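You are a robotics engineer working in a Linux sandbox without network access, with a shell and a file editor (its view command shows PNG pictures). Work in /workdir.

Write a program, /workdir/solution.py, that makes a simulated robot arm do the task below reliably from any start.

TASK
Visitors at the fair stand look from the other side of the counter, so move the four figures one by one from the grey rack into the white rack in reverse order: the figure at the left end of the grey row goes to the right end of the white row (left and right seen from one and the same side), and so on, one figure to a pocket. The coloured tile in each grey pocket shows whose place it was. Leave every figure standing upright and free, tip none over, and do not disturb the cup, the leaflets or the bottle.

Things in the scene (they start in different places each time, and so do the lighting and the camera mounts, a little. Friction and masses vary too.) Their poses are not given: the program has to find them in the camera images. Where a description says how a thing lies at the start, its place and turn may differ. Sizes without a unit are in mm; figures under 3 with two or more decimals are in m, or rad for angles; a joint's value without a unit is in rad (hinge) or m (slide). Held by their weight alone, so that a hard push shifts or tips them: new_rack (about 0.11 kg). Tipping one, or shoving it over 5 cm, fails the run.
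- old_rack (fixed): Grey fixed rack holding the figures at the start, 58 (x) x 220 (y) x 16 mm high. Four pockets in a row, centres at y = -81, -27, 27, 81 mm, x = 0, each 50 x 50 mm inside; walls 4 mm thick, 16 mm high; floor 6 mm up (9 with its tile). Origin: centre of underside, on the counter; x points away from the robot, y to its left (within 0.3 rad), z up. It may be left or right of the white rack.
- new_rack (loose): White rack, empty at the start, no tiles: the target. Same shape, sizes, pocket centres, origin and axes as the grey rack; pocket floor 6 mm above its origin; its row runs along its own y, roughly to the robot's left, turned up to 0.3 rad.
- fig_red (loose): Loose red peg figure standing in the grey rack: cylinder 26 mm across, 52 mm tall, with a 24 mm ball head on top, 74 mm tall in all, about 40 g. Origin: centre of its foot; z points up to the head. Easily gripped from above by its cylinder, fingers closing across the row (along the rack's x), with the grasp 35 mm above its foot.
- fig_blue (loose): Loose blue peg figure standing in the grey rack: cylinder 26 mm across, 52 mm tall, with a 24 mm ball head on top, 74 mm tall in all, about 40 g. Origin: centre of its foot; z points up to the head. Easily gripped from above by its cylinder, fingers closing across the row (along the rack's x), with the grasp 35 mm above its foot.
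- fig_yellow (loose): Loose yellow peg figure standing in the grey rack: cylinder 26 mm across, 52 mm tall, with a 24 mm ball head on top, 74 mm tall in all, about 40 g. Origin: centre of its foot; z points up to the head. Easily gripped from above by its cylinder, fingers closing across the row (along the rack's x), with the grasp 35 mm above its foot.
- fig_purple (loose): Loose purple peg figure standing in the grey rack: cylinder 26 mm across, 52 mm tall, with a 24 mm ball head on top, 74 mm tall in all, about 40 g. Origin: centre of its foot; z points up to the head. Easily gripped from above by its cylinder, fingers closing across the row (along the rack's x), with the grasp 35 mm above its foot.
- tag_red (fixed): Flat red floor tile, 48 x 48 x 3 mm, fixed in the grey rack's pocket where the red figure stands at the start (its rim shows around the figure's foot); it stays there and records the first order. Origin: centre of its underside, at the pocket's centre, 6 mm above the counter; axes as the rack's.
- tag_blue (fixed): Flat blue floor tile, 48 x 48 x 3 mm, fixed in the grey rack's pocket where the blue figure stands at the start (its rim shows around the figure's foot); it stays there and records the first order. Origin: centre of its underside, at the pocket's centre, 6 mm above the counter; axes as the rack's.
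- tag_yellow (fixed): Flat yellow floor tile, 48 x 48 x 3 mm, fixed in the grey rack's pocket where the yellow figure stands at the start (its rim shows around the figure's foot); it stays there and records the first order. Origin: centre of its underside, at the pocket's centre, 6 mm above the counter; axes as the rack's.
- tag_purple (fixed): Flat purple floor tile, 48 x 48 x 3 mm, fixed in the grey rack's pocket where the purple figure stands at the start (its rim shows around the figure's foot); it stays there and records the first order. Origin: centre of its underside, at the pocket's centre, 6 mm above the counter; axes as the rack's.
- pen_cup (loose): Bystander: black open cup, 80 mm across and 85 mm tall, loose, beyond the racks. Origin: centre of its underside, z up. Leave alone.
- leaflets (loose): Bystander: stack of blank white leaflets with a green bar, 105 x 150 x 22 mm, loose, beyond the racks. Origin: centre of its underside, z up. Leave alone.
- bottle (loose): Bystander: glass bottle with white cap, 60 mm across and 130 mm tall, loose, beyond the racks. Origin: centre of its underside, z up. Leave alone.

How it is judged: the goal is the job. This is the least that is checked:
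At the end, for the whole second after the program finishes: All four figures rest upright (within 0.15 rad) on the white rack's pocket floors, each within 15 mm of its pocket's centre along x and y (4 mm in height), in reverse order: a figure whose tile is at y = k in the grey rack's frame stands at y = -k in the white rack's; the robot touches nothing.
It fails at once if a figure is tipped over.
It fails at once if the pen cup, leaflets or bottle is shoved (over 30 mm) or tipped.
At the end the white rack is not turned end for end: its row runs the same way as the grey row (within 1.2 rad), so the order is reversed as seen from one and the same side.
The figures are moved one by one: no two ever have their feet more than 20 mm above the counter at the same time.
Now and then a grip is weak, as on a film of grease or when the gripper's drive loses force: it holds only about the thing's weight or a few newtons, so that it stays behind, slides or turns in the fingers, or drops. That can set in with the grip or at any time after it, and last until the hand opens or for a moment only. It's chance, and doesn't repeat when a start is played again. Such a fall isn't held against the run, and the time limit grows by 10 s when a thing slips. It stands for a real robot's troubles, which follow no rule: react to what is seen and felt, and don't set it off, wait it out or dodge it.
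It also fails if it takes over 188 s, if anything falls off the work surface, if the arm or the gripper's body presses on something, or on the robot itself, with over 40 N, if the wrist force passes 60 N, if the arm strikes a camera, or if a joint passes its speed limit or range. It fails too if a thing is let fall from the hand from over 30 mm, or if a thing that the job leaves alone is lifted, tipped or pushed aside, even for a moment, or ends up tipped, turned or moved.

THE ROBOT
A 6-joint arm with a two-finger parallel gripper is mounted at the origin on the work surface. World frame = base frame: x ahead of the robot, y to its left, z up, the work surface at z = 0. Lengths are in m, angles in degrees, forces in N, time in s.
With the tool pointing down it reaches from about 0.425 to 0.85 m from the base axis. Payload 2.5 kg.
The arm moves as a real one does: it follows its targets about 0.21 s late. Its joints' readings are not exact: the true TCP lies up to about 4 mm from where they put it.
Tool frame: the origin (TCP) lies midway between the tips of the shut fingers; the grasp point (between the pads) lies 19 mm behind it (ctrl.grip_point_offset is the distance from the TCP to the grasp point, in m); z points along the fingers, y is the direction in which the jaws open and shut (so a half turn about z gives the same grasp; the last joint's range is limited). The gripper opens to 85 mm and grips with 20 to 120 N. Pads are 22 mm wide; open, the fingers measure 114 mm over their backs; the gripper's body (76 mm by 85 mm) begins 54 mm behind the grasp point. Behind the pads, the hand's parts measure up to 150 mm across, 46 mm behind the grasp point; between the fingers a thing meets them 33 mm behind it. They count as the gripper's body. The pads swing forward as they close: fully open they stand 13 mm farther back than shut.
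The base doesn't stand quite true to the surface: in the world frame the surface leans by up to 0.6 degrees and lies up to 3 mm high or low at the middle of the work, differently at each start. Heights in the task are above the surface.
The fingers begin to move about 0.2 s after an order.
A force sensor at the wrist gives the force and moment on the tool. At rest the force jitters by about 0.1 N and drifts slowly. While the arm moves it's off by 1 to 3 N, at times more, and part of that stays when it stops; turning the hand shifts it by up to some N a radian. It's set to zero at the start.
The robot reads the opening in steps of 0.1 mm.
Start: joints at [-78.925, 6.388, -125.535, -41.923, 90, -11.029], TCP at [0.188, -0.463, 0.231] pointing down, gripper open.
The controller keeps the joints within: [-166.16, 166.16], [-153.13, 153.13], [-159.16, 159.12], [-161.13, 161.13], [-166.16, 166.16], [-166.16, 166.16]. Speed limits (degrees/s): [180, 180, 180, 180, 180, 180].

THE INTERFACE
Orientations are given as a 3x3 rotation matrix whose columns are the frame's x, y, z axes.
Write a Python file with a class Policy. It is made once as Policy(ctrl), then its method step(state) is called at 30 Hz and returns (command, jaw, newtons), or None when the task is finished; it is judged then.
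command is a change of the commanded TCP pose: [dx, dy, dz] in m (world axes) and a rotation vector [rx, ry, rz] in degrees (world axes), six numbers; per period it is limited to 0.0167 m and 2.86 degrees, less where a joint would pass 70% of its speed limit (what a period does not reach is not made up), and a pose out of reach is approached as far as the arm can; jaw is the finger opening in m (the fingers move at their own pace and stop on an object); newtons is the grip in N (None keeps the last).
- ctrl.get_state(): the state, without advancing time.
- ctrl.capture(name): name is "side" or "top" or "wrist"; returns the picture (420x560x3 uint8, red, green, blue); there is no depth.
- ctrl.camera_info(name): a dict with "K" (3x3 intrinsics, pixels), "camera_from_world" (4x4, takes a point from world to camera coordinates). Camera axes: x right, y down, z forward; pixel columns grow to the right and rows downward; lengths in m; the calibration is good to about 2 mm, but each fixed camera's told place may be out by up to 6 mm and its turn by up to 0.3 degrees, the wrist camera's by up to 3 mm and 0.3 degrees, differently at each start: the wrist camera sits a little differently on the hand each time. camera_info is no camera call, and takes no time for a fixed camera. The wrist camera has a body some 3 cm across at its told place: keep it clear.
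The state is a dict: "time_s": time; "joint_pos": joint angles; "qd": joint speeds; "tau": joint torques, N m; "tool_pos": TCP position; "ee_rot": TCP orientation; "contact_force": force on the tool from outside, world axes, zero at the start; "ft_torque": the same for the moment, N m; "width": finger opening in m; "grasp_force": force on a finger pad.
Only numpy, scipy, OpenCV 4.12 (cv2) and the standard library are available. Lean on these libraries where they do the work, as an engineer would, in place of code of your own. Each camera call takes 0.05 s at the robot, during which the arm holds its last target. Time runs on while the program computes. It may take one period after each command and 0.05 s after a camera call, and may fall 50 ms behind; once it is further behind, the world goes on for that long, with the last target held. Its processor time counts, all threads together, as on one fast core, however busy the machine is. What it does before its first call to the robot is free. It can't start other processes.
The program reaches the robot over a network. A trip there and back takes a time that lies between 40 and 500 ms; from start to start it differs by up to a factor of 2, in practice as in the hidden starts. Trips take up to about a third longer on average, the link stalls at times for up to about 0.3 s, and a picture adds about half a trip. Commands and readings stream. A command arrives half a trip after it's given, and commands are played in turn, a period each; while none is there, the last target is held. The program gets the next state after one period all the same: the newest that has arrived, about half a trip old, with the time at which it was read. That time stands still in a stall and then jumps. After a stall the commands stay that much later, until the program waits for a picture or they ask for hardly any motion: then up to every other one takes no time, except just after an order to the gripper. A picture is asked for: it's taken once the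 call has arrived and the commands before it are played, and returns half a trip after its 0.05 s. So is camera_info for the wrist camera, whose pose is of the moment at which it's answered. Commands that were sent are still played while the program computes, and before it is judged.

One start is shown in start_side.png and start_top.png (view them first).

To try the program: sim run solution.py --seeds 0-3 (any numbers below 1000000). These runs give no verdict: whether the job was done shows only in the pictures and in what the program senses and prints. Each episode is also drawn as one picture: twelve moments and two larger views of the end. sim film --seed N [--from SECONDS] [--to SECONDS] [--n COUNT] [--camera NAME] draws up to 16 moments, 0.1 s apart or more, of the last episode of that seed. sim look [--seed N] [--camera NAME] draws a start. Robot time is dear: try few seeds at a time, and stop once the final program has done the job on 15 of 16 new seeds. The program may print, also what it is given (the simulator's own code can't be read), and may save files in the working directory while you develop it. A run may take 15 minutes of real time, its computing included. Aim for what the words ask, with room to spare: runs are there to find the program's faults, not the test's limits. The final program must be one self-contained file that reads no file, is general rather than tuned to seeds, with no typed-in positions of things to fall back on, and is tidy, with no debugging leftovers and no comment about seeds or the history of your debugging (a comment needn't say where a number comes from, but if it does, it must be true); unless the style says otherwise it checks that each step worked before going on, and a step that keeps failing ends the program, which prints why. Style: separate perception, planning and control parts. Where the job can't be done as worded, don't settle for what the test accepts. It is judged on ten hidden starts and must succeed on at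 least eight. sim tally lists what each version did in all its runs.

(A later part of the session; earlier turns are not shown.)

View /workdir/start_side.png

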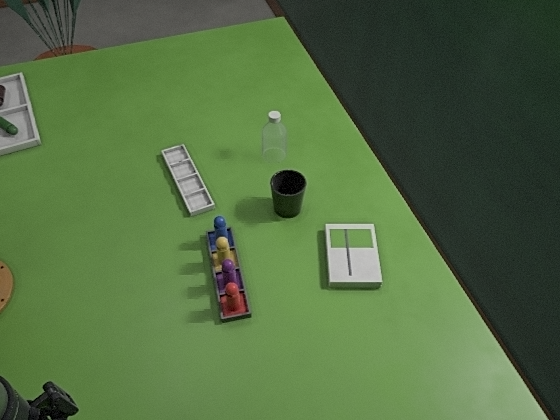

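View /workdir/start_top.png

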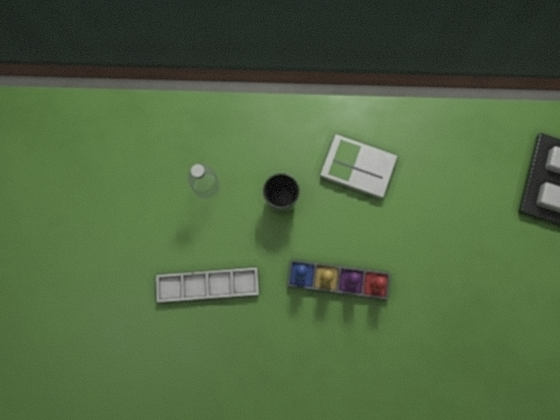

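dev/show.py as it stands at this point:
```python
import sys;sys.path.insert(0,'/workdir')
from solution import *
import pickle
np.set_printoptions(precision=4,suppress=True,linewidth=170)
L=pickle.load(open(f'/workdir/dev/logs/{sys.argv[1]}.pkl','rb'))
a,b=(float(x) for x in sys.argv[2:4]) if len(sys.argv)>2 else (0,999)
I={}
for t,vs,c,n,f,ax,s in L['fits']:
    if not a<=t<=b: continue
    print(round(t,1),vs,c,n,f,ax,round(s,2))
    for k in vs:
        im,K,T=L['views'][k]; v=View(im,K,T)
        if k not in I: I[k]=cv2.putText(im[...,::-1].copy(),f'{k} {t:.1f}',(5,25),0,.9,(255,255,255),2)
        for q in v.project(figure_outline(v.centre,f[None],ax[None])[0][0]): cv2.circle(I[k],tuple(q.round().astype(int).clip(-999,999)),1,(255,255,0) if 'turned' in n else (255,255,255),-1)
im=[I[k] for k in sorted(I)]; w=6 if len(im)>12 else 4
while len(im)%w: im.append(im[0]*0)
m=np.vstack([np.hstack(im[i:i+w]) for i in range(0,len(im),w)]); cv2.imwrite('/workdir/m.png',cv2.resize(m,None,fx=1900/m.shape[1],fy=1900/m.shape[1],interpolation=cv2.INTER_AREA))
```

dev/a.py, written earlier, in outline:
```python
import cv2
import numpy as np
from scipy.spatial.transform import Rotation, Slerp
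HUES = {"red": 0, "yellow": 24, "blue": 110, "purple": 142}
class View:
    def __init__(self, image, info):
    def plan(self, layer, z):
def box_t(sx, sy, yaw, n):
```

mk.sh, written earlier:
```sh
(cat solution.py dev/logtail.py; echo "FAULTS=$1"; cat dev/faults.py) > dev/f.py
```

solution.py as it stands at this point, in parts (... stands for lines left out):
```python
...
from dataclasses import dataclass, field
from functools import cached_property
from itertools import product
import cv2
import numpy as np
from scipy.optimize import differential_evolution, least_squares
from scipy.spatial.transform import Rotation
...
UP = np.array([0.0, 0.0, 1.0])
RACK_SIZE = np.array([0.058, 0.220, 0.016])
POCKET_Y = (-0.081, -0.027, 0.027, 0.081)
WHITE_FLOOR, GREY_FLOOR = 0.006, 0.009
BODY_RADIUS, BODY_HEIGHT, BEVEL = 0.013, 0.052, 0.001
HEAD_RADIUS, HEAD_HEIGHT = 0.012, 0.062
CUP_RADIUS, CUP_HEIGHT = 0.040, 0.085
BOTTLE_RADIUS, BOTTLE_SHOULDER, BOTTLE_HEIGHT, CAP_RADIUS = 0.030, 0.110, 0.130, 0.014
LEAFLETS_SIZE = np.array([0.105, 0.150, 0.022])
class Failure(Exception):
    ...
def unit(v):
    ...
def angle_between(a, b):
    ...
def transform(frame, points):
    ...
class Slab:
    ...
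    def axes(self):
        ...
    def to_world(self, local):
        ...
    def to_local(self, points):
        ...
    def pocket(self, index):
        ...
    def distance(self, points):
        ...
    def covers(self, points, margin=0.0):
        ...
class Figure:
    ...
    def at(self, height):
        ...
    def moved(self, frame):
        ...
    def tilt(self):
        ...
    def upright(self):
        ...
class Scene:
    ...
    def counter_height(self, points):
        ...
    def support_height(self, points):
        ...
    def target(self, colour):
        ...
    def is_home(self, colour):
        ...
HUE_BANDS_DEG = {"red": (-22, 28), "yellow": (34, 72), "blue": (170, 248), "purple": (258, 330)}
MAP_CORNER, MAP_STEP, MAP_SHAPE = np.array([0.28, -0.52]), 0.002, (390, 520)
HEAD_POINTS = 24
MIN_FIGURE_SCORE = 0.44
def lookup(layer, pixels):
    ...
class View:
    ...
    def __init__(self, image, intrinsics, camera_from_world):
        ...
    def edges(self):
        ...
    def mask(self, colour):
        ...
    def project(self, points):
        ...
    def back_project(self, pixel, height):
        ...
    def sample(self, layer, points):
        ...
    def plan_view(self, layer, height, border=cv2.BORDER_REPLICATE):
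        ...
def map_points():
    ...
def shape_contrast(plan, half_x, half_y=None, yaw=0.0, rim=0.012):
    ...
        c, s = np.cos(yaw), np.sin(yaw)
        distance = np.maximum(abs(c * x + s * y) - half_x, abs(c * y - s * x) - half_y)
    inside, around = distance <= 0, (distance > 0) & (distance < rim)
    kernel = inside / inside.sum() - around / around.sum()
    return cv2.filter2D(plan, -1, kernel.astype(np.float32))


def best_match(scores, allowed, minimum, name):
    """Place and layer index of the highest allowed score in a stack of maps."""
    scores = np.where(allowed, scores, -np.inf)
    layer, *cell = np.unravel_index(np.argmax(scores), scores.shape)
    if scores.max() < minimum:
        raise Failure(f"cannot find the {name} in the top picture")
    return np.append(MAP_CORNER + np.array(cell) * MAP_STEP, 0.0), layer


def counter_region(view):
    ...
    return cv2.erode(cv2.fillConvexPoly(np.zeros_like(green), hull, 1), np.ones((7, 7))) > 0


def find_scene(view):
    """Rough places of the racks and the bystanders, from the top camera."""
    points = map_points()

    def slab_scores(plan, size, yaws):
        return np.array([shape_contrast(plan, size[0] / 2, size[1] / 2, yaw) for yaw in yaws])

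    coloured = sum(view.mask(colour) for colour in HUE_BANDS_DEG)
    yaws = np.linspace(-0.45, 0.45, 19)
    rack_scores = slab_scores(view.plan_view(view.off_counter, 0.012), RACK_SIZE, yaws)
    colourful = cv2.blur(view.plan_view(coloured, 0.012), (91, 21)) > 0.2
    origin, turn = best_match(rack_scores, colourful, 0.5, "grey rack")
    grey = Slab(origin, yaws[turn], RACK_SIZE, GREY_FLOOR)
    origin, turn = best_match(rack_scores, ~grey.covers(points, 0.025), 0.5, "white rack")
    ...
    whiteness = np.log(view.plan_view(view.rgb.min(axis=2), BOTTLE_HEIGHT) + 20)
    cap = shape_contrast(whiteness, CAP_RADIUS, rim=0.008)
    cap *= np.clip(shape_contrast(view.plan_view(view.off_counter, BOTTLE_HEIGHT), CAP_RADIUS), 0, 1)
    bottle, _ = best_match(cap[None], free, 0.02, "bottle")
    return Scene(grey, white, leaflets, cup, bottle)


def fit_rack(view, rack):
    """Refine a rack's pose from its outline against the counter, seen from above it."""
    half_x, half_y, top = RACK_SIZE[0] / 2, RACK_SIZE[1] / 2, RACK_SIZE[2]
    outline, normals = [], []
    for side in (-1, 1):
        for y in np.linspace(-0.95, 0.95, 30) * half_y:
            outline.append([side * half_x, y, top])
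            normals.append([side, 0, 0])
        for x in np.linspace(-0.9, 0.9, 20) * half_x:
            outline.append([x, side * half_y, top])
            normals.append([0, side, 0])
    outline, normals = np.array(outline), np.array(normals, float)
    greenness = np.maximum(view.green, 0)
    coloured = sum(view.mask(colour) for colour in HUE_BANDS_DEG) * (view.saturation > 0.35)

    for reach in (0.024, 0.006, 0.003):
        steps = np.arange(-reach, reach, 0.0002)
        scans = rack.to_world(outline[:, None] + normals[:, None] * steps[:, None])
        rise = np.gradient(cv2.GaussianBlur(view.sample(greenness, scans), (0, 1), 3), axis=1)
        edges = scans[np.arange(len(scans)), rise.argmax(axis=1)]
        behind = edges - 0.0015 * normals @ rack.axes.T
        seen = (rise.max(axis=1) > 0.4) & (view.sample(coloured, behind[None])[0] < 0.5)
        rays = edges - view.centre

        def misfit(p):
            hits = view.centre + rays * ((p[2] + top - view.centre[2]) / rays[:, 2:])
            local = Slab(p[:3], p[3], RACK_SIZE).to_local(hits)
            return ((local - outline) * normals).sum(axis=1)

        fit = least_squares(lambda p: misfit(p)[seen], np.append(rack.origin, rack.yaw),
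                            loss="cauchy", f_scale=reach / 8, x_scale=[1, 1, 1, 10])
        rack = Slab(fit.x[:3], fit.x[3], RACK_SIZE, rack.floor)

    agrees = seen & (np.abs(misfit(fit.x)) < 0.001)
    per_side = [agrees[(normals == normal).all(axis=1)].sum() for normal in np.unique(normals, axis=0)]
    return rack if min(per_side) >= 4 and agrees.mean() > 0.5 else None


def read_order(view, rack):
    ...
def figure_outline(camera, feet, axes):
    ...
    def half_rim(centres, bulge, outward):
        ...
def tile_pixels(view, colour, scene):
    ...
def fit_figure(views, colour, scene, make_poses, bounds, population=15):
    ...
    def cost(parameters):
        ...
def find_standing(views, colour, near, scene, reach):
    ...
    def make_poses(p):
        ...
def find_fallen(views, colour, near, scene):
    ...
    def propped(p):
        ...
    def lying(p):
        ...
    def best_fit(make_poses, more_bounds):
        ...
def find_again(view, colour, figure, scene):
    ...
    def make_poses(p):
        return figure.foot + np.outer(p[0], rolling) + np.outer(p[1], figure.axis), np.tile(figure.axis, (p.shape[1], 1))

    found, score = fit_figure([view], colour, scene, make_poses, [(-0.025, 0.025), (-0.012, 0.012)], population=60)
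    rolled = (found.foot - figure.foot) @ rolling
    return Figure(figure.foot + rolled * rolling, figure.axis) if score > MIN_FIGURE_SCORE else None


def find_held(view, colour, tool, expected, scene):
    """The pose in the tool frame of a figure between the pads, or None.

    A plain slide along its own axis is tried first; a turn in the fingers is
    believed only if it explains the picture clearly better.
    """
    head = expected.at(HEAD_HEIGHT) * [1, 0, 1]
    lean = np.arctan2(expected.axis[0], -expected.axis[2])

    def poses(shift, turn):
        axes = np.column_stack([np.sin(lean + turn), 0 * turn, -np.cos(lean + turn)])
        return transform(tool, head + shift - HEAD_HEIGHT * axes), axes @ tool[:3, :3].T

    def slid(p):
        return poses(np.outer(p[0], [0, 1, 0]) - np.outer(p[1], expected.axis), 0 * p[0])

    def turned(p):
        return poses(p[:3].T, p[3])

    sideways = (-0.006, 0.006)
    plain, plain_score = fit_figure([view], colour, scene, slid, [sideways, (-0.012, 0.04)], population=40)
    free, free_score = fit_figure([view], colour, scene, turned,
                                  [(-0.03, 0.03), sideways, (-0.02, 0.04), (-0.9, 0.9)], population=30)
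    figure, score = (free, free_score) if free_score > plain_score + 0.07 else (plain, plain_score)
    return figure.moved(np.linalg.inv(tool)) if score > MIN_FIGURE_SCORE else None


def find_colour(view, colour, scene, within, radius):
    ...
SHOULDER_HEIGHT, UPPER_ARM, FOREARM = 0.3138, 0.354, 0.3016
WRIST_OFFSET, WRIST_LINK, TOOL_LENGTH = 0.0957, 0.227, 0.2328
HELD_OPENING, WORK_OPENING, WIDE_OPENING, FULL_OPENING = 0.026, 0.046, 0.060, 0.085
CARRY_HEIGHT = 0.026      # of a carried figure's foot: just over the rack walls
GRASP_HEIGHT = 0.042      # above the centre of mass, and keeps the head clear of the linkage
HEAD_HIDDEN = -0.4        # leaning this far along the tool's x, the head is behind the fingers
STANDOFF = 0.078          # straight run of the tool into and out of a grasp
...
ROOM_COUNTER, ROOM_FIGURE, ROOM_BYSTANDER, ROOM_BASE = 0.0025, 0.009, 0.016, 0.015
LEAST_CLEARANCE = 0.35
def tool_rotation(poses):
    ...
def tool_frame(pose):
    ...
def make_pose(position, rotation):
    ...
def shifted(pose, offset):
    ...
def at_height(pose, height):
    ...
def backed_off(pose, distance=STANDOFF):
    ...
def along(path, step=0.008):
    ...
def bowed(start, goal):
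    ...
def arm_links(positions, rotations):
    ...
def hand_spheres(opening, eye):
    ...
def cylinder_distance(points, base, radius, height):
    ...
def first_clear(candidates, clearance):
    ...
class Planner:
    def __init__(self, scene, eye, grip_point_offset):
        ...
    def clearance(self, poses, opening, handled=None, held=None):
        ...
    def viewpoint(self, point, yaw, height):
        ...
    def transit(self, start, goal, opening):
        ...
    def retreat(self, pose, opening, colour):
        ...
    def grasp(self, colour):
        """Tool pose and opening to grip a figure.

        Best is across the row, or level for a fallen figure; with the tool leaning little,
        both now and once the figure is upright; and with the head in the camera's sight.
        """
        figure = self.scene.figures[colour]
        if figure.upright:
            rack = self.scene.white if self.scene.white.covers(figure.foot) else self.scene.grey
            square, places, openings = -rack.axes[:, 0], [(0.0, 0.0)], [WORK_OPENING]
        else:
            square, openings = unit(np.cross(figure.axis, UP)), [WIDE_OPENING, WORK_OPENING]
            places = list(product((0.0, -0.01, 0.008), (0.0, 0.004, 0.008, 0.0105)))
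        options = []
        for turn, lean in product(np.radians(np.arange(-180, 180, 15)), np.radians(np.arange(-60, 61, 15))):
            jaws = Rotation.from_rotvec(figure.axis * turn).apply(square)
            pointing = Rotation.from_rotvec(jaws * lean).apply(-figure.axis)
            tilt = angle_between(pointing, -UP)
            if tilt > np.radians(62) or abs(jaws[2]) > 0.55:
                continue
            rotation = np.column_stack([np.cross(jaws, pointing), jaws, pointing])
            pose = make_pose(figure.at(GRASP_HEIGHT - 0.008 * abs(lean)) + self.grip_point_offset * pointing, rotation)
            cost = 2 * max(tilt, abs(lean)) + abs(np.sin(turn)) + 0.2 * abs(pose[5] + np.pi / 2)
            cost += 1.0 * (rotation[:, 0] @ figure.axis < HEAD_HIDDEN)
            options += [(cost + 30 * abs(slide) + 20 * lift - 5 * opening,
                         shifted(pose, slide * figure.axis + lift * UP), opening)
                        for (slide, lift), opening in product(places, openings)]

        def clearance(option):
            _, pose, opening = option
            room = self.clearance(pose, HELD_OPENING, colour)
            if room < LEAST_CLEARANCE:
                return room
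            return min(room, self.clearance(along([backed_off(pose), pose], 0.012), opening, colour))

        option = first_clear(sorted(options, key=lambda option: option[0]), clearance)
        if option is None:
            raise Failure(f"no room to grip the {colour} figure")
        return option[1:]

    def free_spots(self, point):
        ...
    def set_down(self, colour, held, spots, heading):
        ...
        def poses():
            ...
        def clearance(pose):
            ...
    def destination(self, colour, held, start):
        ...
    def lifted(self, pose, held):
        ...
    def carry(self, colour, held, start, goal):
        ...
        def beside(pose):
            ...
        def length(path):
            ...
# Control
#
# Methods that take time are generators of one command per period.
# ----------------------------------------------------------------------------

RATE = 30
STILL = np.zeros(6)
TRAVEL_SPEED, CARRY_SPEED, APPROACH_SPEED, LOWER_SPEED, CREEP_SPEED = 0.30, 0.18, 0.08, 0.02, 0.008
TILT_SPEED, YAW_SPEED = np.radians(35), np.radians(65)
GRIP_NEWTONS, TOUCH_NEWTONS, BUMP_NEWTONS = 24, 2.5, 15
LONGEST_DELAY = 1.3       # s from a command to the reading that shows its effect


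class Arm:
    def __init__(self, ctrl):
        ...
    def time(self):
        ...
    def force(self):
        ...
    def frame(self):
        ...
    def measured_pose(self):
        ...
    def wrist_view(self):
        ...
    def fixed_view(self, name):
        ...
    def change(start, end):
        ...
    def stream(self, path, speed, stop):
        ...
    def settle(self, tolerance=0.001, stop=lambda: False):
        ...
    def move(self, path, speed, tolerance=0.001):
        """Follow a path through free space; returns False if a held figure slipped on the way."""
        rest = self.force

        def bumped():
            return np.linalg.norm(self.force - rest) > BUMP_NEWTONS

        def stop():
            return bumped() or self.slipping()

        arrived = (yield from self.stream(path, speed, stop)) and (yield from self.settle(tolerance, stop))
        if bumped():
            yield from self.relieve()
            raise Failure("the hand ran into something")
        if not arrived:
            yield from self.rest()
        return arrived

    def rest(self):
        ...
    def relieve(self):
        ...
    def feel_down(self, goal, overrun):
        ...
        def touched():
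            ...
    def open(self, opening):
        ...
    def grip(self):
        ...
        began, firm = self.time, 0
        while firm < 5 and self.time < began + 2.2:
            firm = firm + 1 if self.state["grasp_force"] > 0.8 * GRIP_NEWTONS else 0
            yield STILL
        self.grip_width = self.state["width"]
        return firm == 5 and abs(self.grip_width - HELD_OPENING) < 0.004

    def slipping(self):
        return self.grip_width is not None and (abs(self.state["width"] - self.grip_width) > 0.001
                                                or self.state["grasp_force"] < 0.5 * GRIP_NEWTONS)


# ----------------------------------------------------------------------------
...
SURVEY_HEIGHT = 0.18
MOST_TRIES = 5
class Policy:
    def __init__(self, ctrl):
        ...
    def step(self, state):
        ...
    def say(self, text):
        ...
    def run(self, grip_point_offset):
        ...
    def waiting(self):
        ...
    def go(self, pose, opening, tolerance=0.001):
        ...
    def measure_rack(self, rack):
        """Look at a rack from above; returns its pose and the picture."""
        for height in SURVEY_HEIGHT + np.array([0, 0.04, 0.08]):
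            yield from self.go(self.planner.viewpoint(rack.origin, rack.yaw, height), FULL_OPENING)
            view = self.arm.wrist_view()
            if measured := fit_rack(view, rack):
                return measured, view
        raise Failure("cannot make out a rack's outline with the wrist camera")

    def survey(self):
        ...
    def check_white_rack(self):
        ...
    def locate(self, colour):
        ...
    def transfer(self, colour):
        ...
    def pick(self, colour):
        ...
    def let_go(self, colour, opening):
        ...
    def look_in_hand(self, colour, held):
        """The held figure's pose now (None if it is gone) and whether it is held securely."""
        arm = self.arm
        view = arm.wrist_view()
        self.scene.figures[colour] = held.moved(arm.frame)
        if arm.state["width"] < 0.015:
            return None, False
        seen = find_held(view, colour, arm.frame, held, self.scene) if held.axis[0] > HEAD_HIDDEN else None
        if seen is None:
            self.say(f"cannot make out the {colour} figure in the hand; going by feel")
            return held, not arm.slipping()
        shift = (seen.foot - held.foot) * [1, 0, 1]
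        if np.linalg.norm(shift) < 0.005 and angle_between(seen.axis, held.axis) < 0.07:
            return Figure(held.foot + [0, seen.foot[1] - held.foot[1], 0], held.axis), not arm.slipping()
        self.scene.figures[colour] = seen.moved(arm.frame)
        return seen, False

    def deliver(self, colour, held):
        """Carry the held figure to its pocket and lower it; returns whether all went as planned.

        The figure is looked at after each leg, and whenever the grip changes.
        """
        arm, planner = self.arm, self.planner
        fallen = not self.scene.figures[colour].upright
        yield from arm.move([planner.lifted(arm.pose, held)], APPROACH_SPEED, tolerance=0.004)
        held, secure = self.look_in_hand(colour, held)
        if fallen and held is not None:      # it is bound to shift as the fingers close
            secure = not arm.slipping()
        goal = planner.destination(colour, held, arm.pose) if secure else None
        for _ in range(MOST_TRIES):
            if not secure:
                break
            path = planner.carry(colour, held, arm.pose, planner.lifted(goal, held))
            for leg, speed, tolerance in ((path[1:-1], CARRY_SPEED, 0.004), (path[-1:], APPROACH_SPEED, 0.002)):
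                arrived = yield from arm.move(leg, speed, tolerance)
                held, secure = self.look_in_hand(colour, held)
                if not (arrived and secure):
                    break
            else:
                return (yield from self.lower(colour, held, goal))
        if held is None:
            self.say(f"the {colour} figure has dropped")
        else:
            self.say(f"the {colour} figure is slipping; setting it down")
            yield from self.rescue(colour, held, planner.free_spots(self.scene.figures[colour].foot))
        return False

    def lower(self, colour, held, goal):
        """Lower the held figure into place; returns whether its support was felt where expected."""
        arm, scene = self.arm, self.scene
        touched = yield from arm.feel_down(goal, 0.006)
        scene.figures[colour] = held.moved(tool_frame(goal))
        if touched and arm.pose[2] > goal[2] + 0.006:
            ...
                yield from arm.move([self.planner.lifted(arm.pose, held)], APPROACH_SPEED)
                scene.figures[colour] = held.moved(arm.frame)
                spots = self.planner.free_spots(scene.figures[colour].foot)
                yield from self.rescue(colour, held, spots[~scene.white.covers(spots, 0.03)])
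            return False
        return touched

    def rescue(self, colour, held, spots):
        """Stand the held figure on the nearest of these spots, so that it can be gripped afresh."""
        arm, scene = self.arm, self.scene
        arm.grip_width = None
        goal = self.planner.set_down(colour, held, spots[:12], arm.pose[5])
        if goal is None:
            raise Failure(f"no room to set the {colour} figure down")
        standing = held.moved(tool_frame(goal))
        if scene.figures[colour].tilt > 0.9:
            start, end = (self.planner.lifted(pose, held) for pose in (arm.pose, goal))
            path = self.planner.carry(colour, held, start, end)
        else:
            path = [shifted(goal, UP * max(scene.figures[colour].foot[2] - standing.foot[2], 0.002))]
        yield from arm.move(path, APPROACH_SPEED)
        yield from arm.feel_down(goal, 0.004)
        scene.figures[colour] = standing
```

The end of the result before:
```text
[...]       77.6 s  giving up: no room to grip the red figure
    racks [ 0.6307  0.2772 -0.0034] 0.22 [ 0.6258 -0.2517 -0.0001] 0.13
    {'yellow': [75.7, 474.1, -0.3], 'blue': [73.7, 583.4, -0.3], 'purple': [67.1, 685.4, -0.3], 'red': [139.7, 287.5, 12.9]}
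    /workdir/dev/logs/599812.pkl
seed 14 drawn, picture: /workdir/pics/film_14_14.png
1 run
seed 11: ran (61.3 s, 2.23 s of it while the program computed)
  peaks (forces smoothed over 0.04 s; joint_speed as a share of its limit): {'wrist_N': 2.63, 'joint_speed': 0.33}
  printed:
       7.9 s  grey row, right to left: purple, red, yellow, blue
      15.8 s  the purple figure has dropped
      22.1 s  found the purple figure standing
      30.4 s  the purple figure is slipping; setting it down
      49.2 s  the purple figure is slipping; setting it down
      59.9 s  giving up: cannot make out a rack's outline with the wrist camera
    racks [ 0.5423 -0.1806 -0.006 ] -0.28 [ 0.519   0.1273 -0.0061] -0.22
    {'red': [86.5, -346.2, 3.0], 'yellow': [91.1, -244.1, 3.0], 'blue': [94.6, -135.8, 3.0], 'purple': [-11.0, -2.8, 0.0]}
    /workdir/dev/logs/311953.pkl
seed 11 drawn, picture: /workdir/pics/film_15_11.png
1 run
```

```bash
cd /workdir; python3 dev/show.py 599812 17 80 | grep -v 'propped'; cp m.png m2.png; python3 dev/show.py 311953 25 62; python3 - <<'E'
import pickle,cv2,numpy as np
L=pickle.load(open('/workdir/dev/logs/311953.pkl','rb'))
m=cv2.imread('/workdir/m.png'); r=np.hstack([v[0][...,::-1] for v in L['views'][-3:]]); r=cv2.resize(r,(m.shape[1],r.shape[0]*m.shape[1]//r.shape[1])); cv2.imwrite('/workdir/m.png',np.vstack([m,r]))
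E
```

View /workdir/m.png

View /workdir/m2.png

```text
20.5 [4] red find_standing.make_poses [ 0.6333  0.0262 -0.0018] [0. 0. 1.] 0.29
23.7 [5, 6] red find_standing.make_poses [ 0.6444  0.0615 -0.0021] [0. 0. 1.] 0.33
23.7 [5, 6] red find_fallen.lying [0.6188 0.0313 0.011 ] [0.5404 0.8414 0.    ] 0.4
23.7 [5, 6] red find_fallen.lying [0.6313 0.0263 0.011 ] [0.3168 0.9485 0.    ] 0.61
23.7 [5, 6] red find_fallen.lying [0.6592 0.09   0.011 ] [-0.5404 -0.8414  0.    ] 0.3
23.7 [5, 6] red find_fallen.lying [0.6506 0.093  0.011 ] [-0.2475 -0.9689  0.    ] 0.46
30.4 [8] red find_again.make_poses [0.6306 0.0228 0.011 ] [0.3168 0.9485 0.    ] 0.74
35.1 [9] red find_held.slid [0.6304 0.0226 0.0366] [ 0.3167  0.9485 -0.0002] 0.65
35.1 [9] red find_held.turned [0.6303 0.0223 0.0378] [ 0.3166  0.9483 -0.0236] 0.66
38.8 [10] red find_held.slid [0.6317 0.0261 0.0203] [-0.0004  0.0021  1.    ] 0.65
38.8 [10] red find_held.turned [0.6317 0.025  0.0217] [-0.0009  0.0008  1.    ] 0.66
39.5 [11] red find_held.slid [0.6316 0.0262 0.0199] [-0.0001  0.0001  1.    ] 0.64
39.5 [11] red find_held.turned [0.6316 0.0251 0.0213] [-0.0006 -0.0015  1.    ] 0.65
48.8 [12] red find_standing.make_poses [ 0.6329  0.0273 -0.0018] [0. 0. 1.] 0.65
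50.3 [13] red find_standing.make_poses [ 0.6323  0.0273 -0.0018] [0. 0. 1.] 0.69
61.7 [14] red find_standing.make_poses [ 0.6279 -0.1619  0.006 ] [0. 0. 1.] 0.0
65.0 [15, 16] red find_standing.make_poses [ 0.6514 -0.1443 -0.0007] [0. 0. 1.] 0.0
65.0 [15, 16] red find_fallen.lying [ 0.5875 -0.1878  0.0125] [0.7285 0.6851 0.    ] 0.0
65.0 [15, 16] red find_fallen.lying [ 0.6389 -0.1894  0.0125] [-0.6851  0.7285  0.    ] 0.0
65.0 [15, 16] red find_fallen.lying [ 0.6405 -0.1379  0.0125] [-0.7285 -0.6851  0.    ] 0.0
65.0 [15, 16] red find_fallen.lying [ 0.5891 -0.1364  0.0125] [ 0.6851 -0.7285  0.    ] 0.0
73.3 [18, 19] red find_standing.make_poses [0.6613 0.1795 0.0056] [0. 0. 1.] 0.22
73.3 [18, 19] red find_fallen.lying [0.6489 0.1564 0.0104] [ 0.9515 -0.3077  0.    ] 0.39
73.3 [18, 19] red find_fallen.lying [0.709  0.1196 0.0104] [-0.8277  0.5611  0.    ] 0.39
73.3 [18, 19] red find_fallen.lying [0.7163 0.1325 0.0104] [-0.9366  0.3503  0.    ] 0.53
73.3 [18, 19] red find_fallen.lying [0.6519 0.1638 0.0104] [ 0.8413 -0.5405  0.    ] 0.3
26.6 [10] purple find_standing.make_poses [ 0.4689 -0.1737 -0.006 ] [0. 0. 1.] 0.68
30.1 [11] purple find_held.slid [ 0.4689 -0.1739 -0.0052] [-0.0006  0.0001  1.    ] 0.58
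30.1 [11] purple find_held.turned [ 0.4688 -0.1741 -0.0042] [ 0.0012 -0.0071  1.    ] 0.59
34.7 [12] purple find_standing.make_poses [ 0.4687 -0.1736 -0.006 ] [0. 0. 1.] 0.7
40.2 [14] purple find_standing.make_poses [ 0.4686 -0.1738 -0.006 ] [0. 0. 1.] 0.69
43.7 [15] purple find_held.slid [ 0.4684 -0.1737  0.0203] [ 0.0002 -0.0004  1.    ] 0.58
43.7 [15] purple find_held.turned [ 0.4682 -0.1739  0.021 ] [ 0.0013 -0.0048  1.    ] 0.58
47.0 [16] purple find_held.slid [0.4732 0.2199 0.0206] [-0.0001 -0.      1.    ] 0.59
47.0 [16] purple find_held.turned [0.4733 0.2202 0.0205] [-0.001 -0.004  1.   ] 0.59
48.9 [17] purple find_held.slid [ 0.5178  0.2104 -0.0029] [0.0001 0.0006 1.    ] 0.43
48.9 [17] purple find_held.turned [0.5198 0.221  0.0002] [-0.0435 -0.1943  0.98  ] 0.54
54.5 [18] purple find_standing.make_poses [ 0.5253  0.206  -0.0001] [0. 0. 1.] 0.64
```

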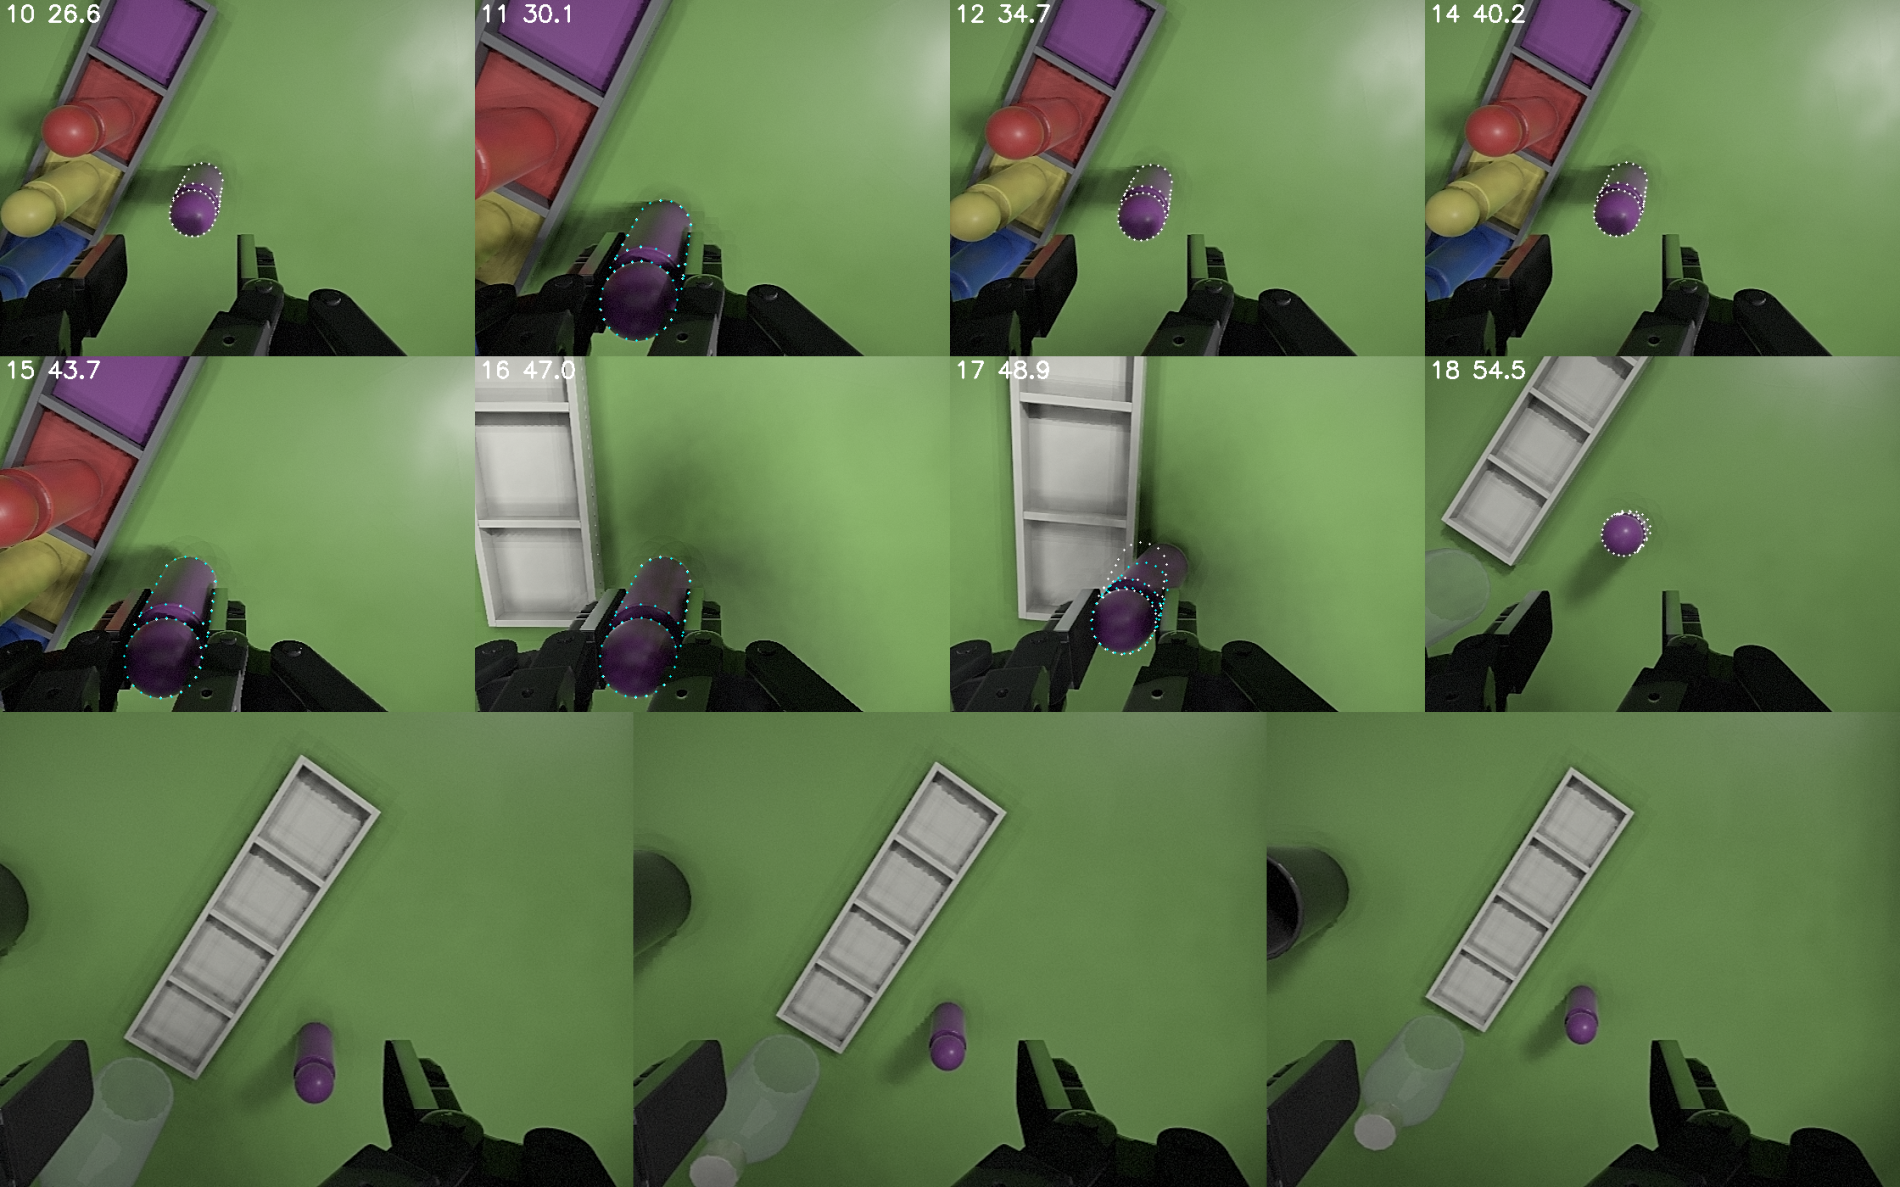

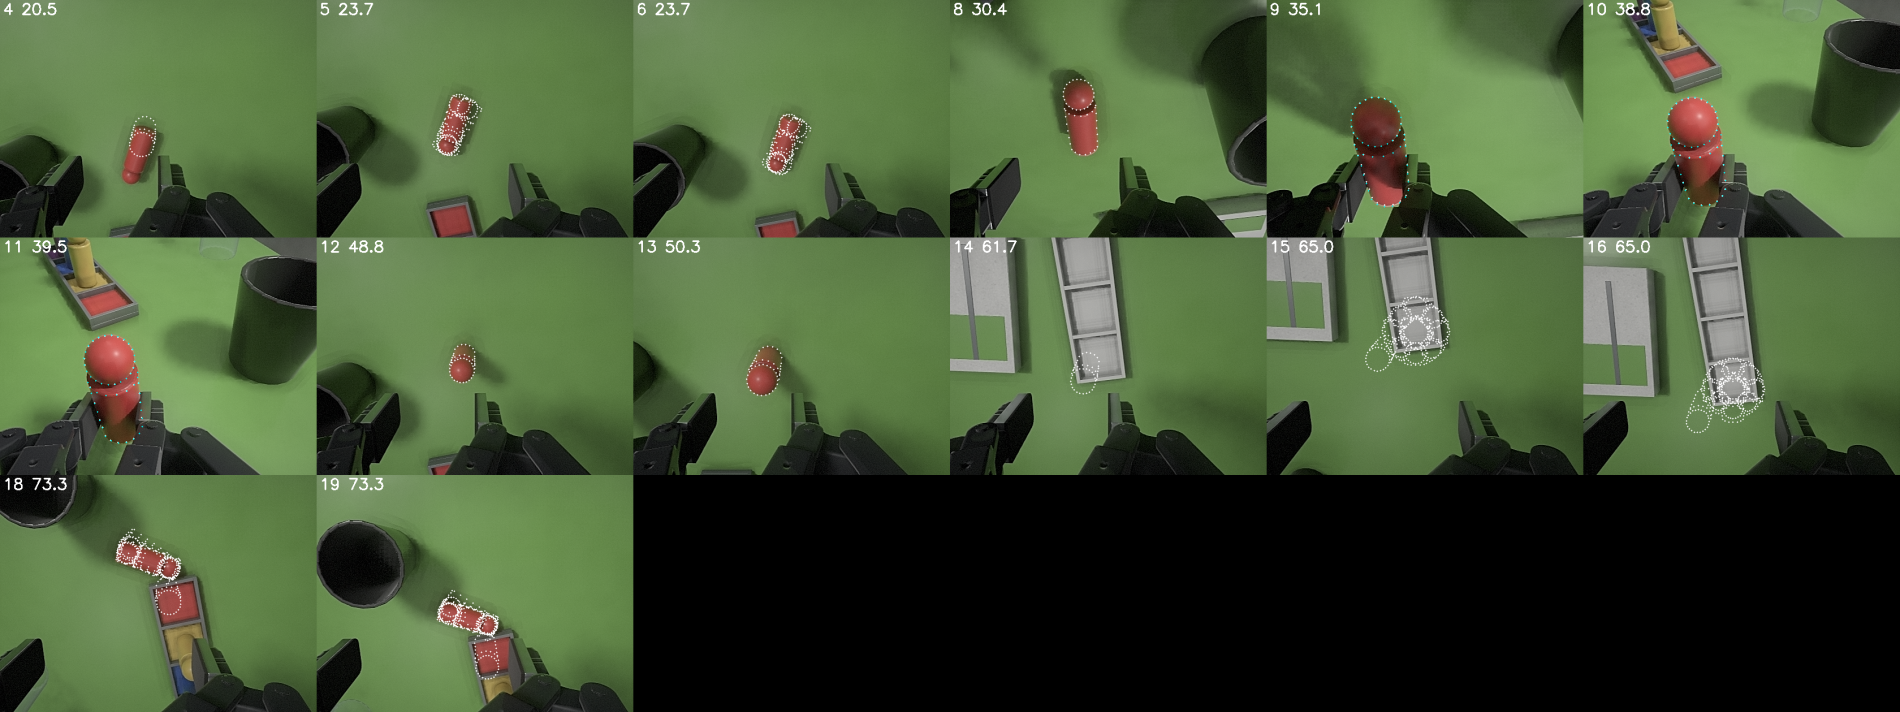

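```bash
cd /workdir; python3 - <<'E'
s=open('solution.py').read()
def R(a,b):
    global s
    assert s.count(a)==1,(a,s.count(a)); s=s.replace(a,b)
R("np.radians(np.arange(-60, 61, 15))","np.radians(np.arange(-75, 76, 15))")
R("def fit_rack(",'''def find_pushed_rack(view, rack):
    """Rough pose of a rack that may have been pushed from this one, from the wrist camera."""
    plan = view.plan_view(view.off_counter * (view.value > 50), rack.origin[2] + RACK_SIZE[2], cv2.BORDER_CONSTANT)
    yaws = rack.yaw + np.linspace(-0.9, 0.9, 25)
    nearby = np.linalg.norm((map_points() - rack.origin)[..., :2], axis=-1) < 0.09
    origin, turn = best_match(slab_scores(plan, RACK_SIZE, yaws), nearby, 0.3, "rack")
    return Slab(origin + UP * rack.origin[2], yaws[turn], RACK_SIZE, rack.floor)


def fit_rack(''')
R('''    def slab_scores(plan, size, yaws):
        return np.array([shape_contrast(plan, size[0] / 2, size[1] / 2, yaw) for yaw in yaws])

''','')
R("def best_match(",'''def slab_scores(plan, size, yaws):
    return np.array([shape_contrast(plan, size[0] / 2, size[1] / 2, yaw) for yaw in yaws])


def best_match(''')
R('''f"cannot find the {name} in the top picture"''','''f"cannot find the {name} in the picture"''')
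R('''                return measured, view
''','''                return measured, view
            rack = find_pushed_rack(view, rack)
''')
# head-held figures may swing sideways too
R("def find_held(view, colour, tool, expected, scene):","def find_held(view, colour, tool, expected, scene, by_head):")
R('''    believed only if it explains the picture clearly better.
''','''    believed only if it explains the picture clearly better. A figure that
    hangs by its head can swing sideways as well.
''')
R('''    def poses(shift, turn):
        axes = np.column_stack([np.sin(lean + turn), 0 * turn, -np.cos(lean + turn)])
''','''    def poses(shift, turn, swing):
        axes = unit(np.column_stack([np.sin(lean + turn), np.tan(swing), -np.cos(lean + turn)]))
''')
R("expected.axis), 0 * p[0])","expected.axis), 0 * p[0], 0 * p[0])")
R("return poses(p[:3].T, p[3])","return poses(p[:3].T, p[3], p[4] if by_head else 0 * p[3])")
R('''    free, free_score = fit_figure([view], colour, scene, turned,
                                  [(-0.03, 0.03), sideways, (-0.02, 0.04), (-0.9, 0.9)], population=30)
    figure, score = (free, free_score) if free_score > plain_score + 0.07 else (plain, plain_score)
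''','''    bounds = [(-0.03, 0.03), sideways, (-0.02, 0.04), (-0.9, 0.9)] + [(-0.7, 0.7)] * by_head
    free, free_score = fit_figure([view], colour, scene, turned, bounds, population=30)
    figure, score = (free, free_score) if free_score > max(plain_score + 0.07, 0.5) else (plain, plain_score)
''')
R('''        seen = find_held(view, colour, arm.frame, held, self.scene) if held.axis[0] > HEAD_HIDDEN else None
''','''        seen = None
        if held.axis[0] > HEAD_HIDDEN:
            seen = find_held(view, colour, arm.frame, held, self.scene, arm.holds_head())
''')
R('''    def slipping(self):''','''    def holds_head(self):
        """Whether the fingers have closed from a figure's body onto its narrower head."""
        return self.grip_width is not None and self.state["width"] < self.grip_width - 0.001

    def slipping(self):''')
R('''        if bumped():
            yield from self.relieve()
            raise Failure("the hand ran into something")
        if not arrived:
''','''        if bumped():
            yield from self.relieve()
            if self.jaw > 0:
                raise Failure("the hand ran into something")
        if not arrived:
''')
R('''"""Follow a path through free space; returns False if a held figure slipped on the way."""''','''"""Follow a path through free space; returns False if a held figure slipped or caught on the way."""''')
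R('''            self.say(f"the {colour} figure has dropped")
        else:
            self.say(f"the {colour} figure is slipping; setting it down")
            yield from self.rescue(colour, held, planner.free_spots(self.scene.figures[colour].foot))
        return False
''','''            self.say(f"the {colour} figure has dropped")
            return False
        figure = self.scene.figures[colour]
        grounded = figure.foot[2] < self.scene.counter_height(figure.foot) + RACK_SIZE[2] - 0.003
        if grounded and figure.tilt < 0.9:
            self.say(f"the {colour} figure has slid down; standing it where it is")
            yield from self.straighten(colour, held)
        else:
            self.say(f"the {colour} figure is slipping; setting it down")
            yield from self.rescue(colour, held, planner.free_spots(figure.foot))
        return False
''')
R('''    def rescue(self''','''    def straighten(self, colour, held):
        """Stand up a figure whose foot is below the rack walls, without dragging the foot."""
        arm, scene = self.arm, self.scene
        figure = scene.figures[colour]
        foot = np.append(figure.foot[:2], min(figure.foot[2], scene.support_height(figure.foot)))
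        if figure.upright or arm.holds_head():
            goal = shifted(arm.pose, foot + HEAD_HEIGHT * UP - figure.at(HEAD_HEIGHT))
        else:
            goal = self.planner.set_down(colour, held, [foot], arm.pose[5])
        arm.grip_width = None
        if goal is not None:
            yield from arm.move([at_height(goal, max(goal[2], arm.pose[2]))], APPROACH_SPEED / 2)
            yield from arm.feel_down(goal, 0.002)
        scene.figures[colour] = Figure(foot, UP)

    def rescue(self''')
R("(path[-1:], APPROACH_SPEED, 0.002)","(path[-1:], ENTRY_SPEED, 0.002)")
R("TRAVEL_SPEED, CARRY_SPEED, APPROACH_SPEED, LOWER_SPEED, CREEP_SPEED = 0.30, 0.18, 0.08, 0.02, 0.008","TRAVEL_SPEED, CARRY_SPEED, APPROACH_SPEED = 0.30, 0.16, 0.08\nENTRY_SPEED, LOWER_SPEED, CREEP_SPEED = 0.05, 0.02, 0.008")
open('solution.py','w').write(s)
E
cat > dev/t11.py <<'E'
import sys;sys.path.insert(0,'/workdir')
from solution import *
from numpy import array
import pickle,time
np.set_printoptions(precision=4,suppress=True,linewidth=170)
eye=np.array([.0682,.0234,-.1434])
L=pickle.load(open('dev/logs/311953.pkl','rb')); sc=eval(L['scene'])
for k in (-3,-2,-1):
    v=View(*L['views'][k]); t=time.process_time(); r=find_pushed_rack(v,sc.white); print(r.origin,r.yaw,fit_rack(v,r),time.process_time()-t)
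for s,p,j in L['states'][::3]:
    if 28.6<s['time_s']<30.5 or 47.3<s['time_s']<49.5: print(round(s['time_s'],2),(s['tool_pos']*1000).round(),j,round(s['width']*1000,1),round(s['grasp_force'],1),s['contact_force'].round(1))
st=[s for s,_,_ in L['states'] if s['time_s']>48.9][0]; F=np.eye(4);F[:3,:3]=st['ee_rot'];F[:3,3]=st['tool_pos']
print(find_held(View(*L['views'][17]),'purple',F,Figure(np.array([0,0,.0233]),-UP),sc,True).moved(F))
L=pickle.load(open('dev/logs/599812.pkl','rb')); sc=eval(L['scene']); print(sc); P=Planner(sc,eye,.0187)
t=time.process_time()
try:
    g,o=P.grasp('red'); print(g,o,P.clearance(g,o,'red'),time.process_time()-t)
    h=sc.figures['red'].moved(np.linalg.inv(tool_frame(g))); d=P.destination('red',h,g); print(h,d,h.moved(tool_frame(d)),time.process_time()-t); print(P.carry('red',h,P.lifted(g,h),P.lifted(d,h)),time.process_time()-t)
except Failure as f: print(f,time.process_time()-t)
E
python3 dev/t11.py
```

```text
[ 0.552   0.116  -0.0061] -0.8200744013431939 Slab(origin=array([ 0.5528,  0.1162, -0.0056]), yaw=np.float64(-0.8171691803229054), size=array([0.058, 0.22 , 0.016]), floor=0.006) 0.26508745199999995
[ 0.552   0.116  -0.0061] -0.8200744013431939 Slab(origin=array([ 0.5528,  0.1161, -0.0049]), yaw=np.float64(-0.8173250720086335), size=array([0.058, 0.22 , 0.016]), floor=0.006) 0.24236065400000006
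[ 0.552   0.116  -0.0061] -0.8200744013431939 Slab(origin=array([ 0.5525,  0.116 , -0.0046]), yaw=np.float64(-0.8172782139482516), size=array([0.058, 0.22 , 0.016]), floor=0.006) 0.23969155099999995
28.62 [ 469. -174.   18.] 0.0 46.0 0.0 [-0.6  0.4  0.3]
28.72 [ 469. -174.   18.] 0.0 46.0 0.0 [-0.4  0.4  0.4]
28.82 [ 469. -174.   18.] 0.0 46.0 0.0 [-0.5  0.2  0.5]
28.93 [ 469. -174.   18.] 0.0 46.0 0.0 [-0.1 -0.1  0.4]
29.02 [ 469. -174.   17.] 0.0 37.6 0.0 [-0.4 -0.1  0.5]
29.1 [ 469. -174.   17.] 0.0 25.4 17.7 [-2.1 -0.2  6.7]
29.23 [ 469. -174.   18.] 0.0 25.3 24.1 [-0.3 -0.   1.8]
29.32 [ 469. -174.   18.] 0.0 25.3 24.1 [-0.3 -0.1  1.3]
29.4 [ 469. -174.   17.] 0.0 25.8 3.0 [-0.5  0.   0.3]
29.52 [ 469. -174.   17.] 0.0 26.0 1.0 [-0.3 -0.3  0.7]
29.62 [ 469. -174.   17.] 0.0 26.0 0.9 [-0.1 -0.4  0.6]
29.72 [ 469. -174.   17.] 0.0 26.0 0.9 [-0.4 -0.3  0.6]
29.82 [ 469. -174.   17.] 0.0 26.0 0.9 [-0.3 -0.2  0.6]
29.93 [ 469. -174.   17.] 0.0 26.0 0.9 [-0.5 -0.1  0.5]
30.02 [ 469. -174.   18.] 0.0 26.0 0.9 [-0.7 -0.1  0.5]
47.53 [473. 220.  43.] 0.0 25.3 24.1 [-0.5 -0.4  0.3]
47.64 [473. 220.  43.] 0.0 25.3 24.1 [-0.6 -0.2 -0. ]
47.71 [473. 220.  43.] 0.0 25.3 24.1 [-0.5 -0.4  0.1]
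47.81 [473. 220.  43.] 0.0 25.3 24.1 [-0.5 -0.3 -0. ]
47.91 [475. 221.  43.] 0.0 25.3 24.1 [-0.3  0.3 -0.1]
48.04 [481. 219.  43.] 0.0 25.3 24.1 [-0.8  0.  -0.6]
48.13 [487. 218.  43.] 0.0 25.3 24.1 [-0.6  0.3 -0.8]
48.24 [495. 216.  43.] 0.0 30.0 0.0 [-0.2  0.8  0.7]
48.34 [502. 214.  43.] 0.0 30.0 0.1 [-1.  -0.4  1.2]
48.43 [509. 212.  43.] 0.0 27.5 3.3 [-0.5 -0.5  1.3]
48.52 [514. 211.  43.] 0.0 25.7 22.3 [-0.3 -0.3  0.9]
48.64 [516. 211.  43.] 0.0 25.7 22.4 [-0.7 -0.1  1.7]
48.74 [517. 211.  43.] 0.0 25.7 22.4 [-0.9 -0.2  1.6]
48.83 [517. 211.  43.] 0.0 25.7 22.4 [-0.9 -0.2  1.8]
49.42 [517. 210.  43.] 0.0 24.4 12.8 [-0.3  0.2 -0.1]
Figure(foot=array([ 0.509 ,  0.215 , -0.0052]), axis=array([ 0.1714, -0.0539,  0.9837]))
Scene(grey=Slab(origin=array([ 0.6307,  0.2772, -0.0034]), yaw=np.float64(0.2169247849670451), size=array([0.058, 0.22 , 0.016]), floor=0.009), white=Slab(origin=array([ 0.6258, -0.2517, -0.0001]), yaw=np.float64(0.13118021022111478), size=array([0.058, 0.22 , 0.016]), floor=0.006), leaflets=Slab(origin=array([ 0.7563, -0.2303, -0.0017]), yaw=np.float64(-1.1102230246251565e-16), size=array([0.105, 0.15 , 0.022]), floor=0.0), cup=array([ 0.7763,  0.0697, -0.0017]), bottle=array([ 0.8523,  0.3037, -0.0017]), homes={'red': 0, 'yellow': 1, 'blue': 2, 'purple': 3}, figures={'yellow': Figure(foot=array([0.6354, 0.255 , 0.0056]), axis=array([0., 0., 1.])), 'blue': Figure(foot=array([0.6262, 0.3095, 0.0056]), axis=array([0., 0., 1.])), 'purple': Figure(foot=array([0.6133, 0.3563, 0.0056]), axis=array([0., 0., 1.])), 'red': Figure(foot=array([0.7161, 0.1319, 0.0187]), axis=array([-0.9226,  0.3574, -0.1451]))})
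[ 0.6939  0.1405  0.005  -0.1472 -0.3799  2.772 ] 0.06 3.3577457057412112 0.08763696300000001
Figure(foot=array([-0.0273,  0.    , -0.0032]), axis=array([ 0.9659, -0.    , -0.2588])) [ 0.6139 -0.1815  0.0314 -1.2978  0.1705 -1.7014] Figure(foot=array([ 0.6152, -0.1714,  0.0059]), axis=array([ 0., -0.,  1.])) 0.0907416350000001
[array([ 0.6939,  0.1405,  0.0316, -0.1472, -0.3799,  2.772 ]), array([ 0.6939,  0.1405,  0.0316, -0.1472, -0.3799,  2.772 ]), array([ 0.5494, -0.19  ,  0.051 , -1.2978,  0.1705, -1.7014]), array([ 0.6139, -0.1815,  0.051 , -1.2978,  0.1705, -1.7014])] 0.10619235100000024
```

```bash
cd /workdir; python3 - <<'E'
s=open('solution.py').read()
def R(a,b):
    global s
    assert s.count(a)==1,(a,s.count(a)); s=s.replace(a,b)
R("expected, scene, by_head):","expected, scene):")
R('''better. A figure that
    hangs by its head can swing sideways as well.
''','''better. A figure that
    has slid down to its head can swing sideways as well.
''')
R("p[4] if by_head else 0 * p[3])","p[4])")
R("(-0.9, 0.9)] + [(-0.7, 0.7)] * by_head","(-0.9, 0.9), (-0.6, 0.6)]")
R("bounds, population=30)","bounds, population=25)")
R(", self.scene, arm.holds_head())",", self.scene)")
a=s.index("    def holds_head"); b=s.index("    def slipping")
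s=s[:a]+s[b:]
R("        if figure.upright or arm.holds_head():","        by_head = held.at(HEAD_HEIGHT)[2] > -0.022\n        if figure.upright or by_head:")
open('solution.py','w').write(s)
E
sh dev/mk.sh "{1:('open',3,0.4,0.3,0.03),3:('open',3,0.9,0.3,0.03),5:('open',2,0.2,0.3,0.03)}"; sim run dev/f.py --seeds 11; sh dev/mk.sh "{1:('tip','white',2.6,0.03),4:('open',2,1.3,0.15,0.028)}"; sim run dev/f.py --seeds 14
```

```text
seed 11: ran (102.53 s, 6.36 s of it while the program computed)
  peaks (forces smoothed over 0.04 s; joint_speed as a share of its limit): {'wrist_N': 23.61, 'joint_speed': 0.59}
  printed:
       7.9 s  grey row, right to left: purple, red, yellow, blue
      19.8 s  the purple figure has slid down; standing it where it is
      40.6 s  the purple figure stands in its pocket
      52.8 s  the red figure has slid down; standing it where it is
      60.5 s  found the red figure fallen over
      96.0 s  the red figure has slid down; standing it where it is
     101.1 s  giving up: the arm does not reach its commanded pose
    racks [ 0.5423 -0.1805 -0.0059] -0.28 [ 0.527   0.1256 -0.0055] -0.27
    {'yellow': [96.2, -240.2, 2.5], 'blue': [97.0, -131.4, 2.5], 'purple': [0.8, 0.4, 0.0], 'red': [-63.5, -5.5, -7.0]}
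    /workdir/dev/logs/244791.pkl
seed 11 drawn, picture: /workdir/pics/film_16_11.png
1 run
seed 14: ran (133.57 s, 5.92 s of it while the program computed)
  peaks (forces smoothed over 0.04 s; joint_speed as a share of its limit): {'wrist_N': 7.97, 'joint_speed': 0.52}
  printed:
       8.0 s  grey row, right to left: red, yellow, blue, purple
      18.1 s  TEST: tipping red
      25.9 s  found the red figure fallen over
      54.0 s  the red figure stands in its pocket
      73.1 s  the yellow figure stands in its pocket
      82.7 s  the blue figure has slid down; standing it where it is
     108.8 s  the blue figure stands in its pocket
     129.6 s  the purple figure stands in its pocket
     131.9 s  done: all four figures stand in the white rack in reverse order
    racks [ 0.6307  0.2772 -0.0033] 0.22 [ 0.626  -0.2514  0.0002] 0.13
    {'yellow': [-0.2, -1.6, 0.0], 'blue': [0.4, -1.2, 0.0], 'purple': [-0.6, -0.6, 0.0], 'red': [-0.1, -0.2, 0.0]}
    /workdir/dev/logs/383368.pkl
seed 14 drawn, picture: /workdir/pics/film_17_14.png
1 run
```

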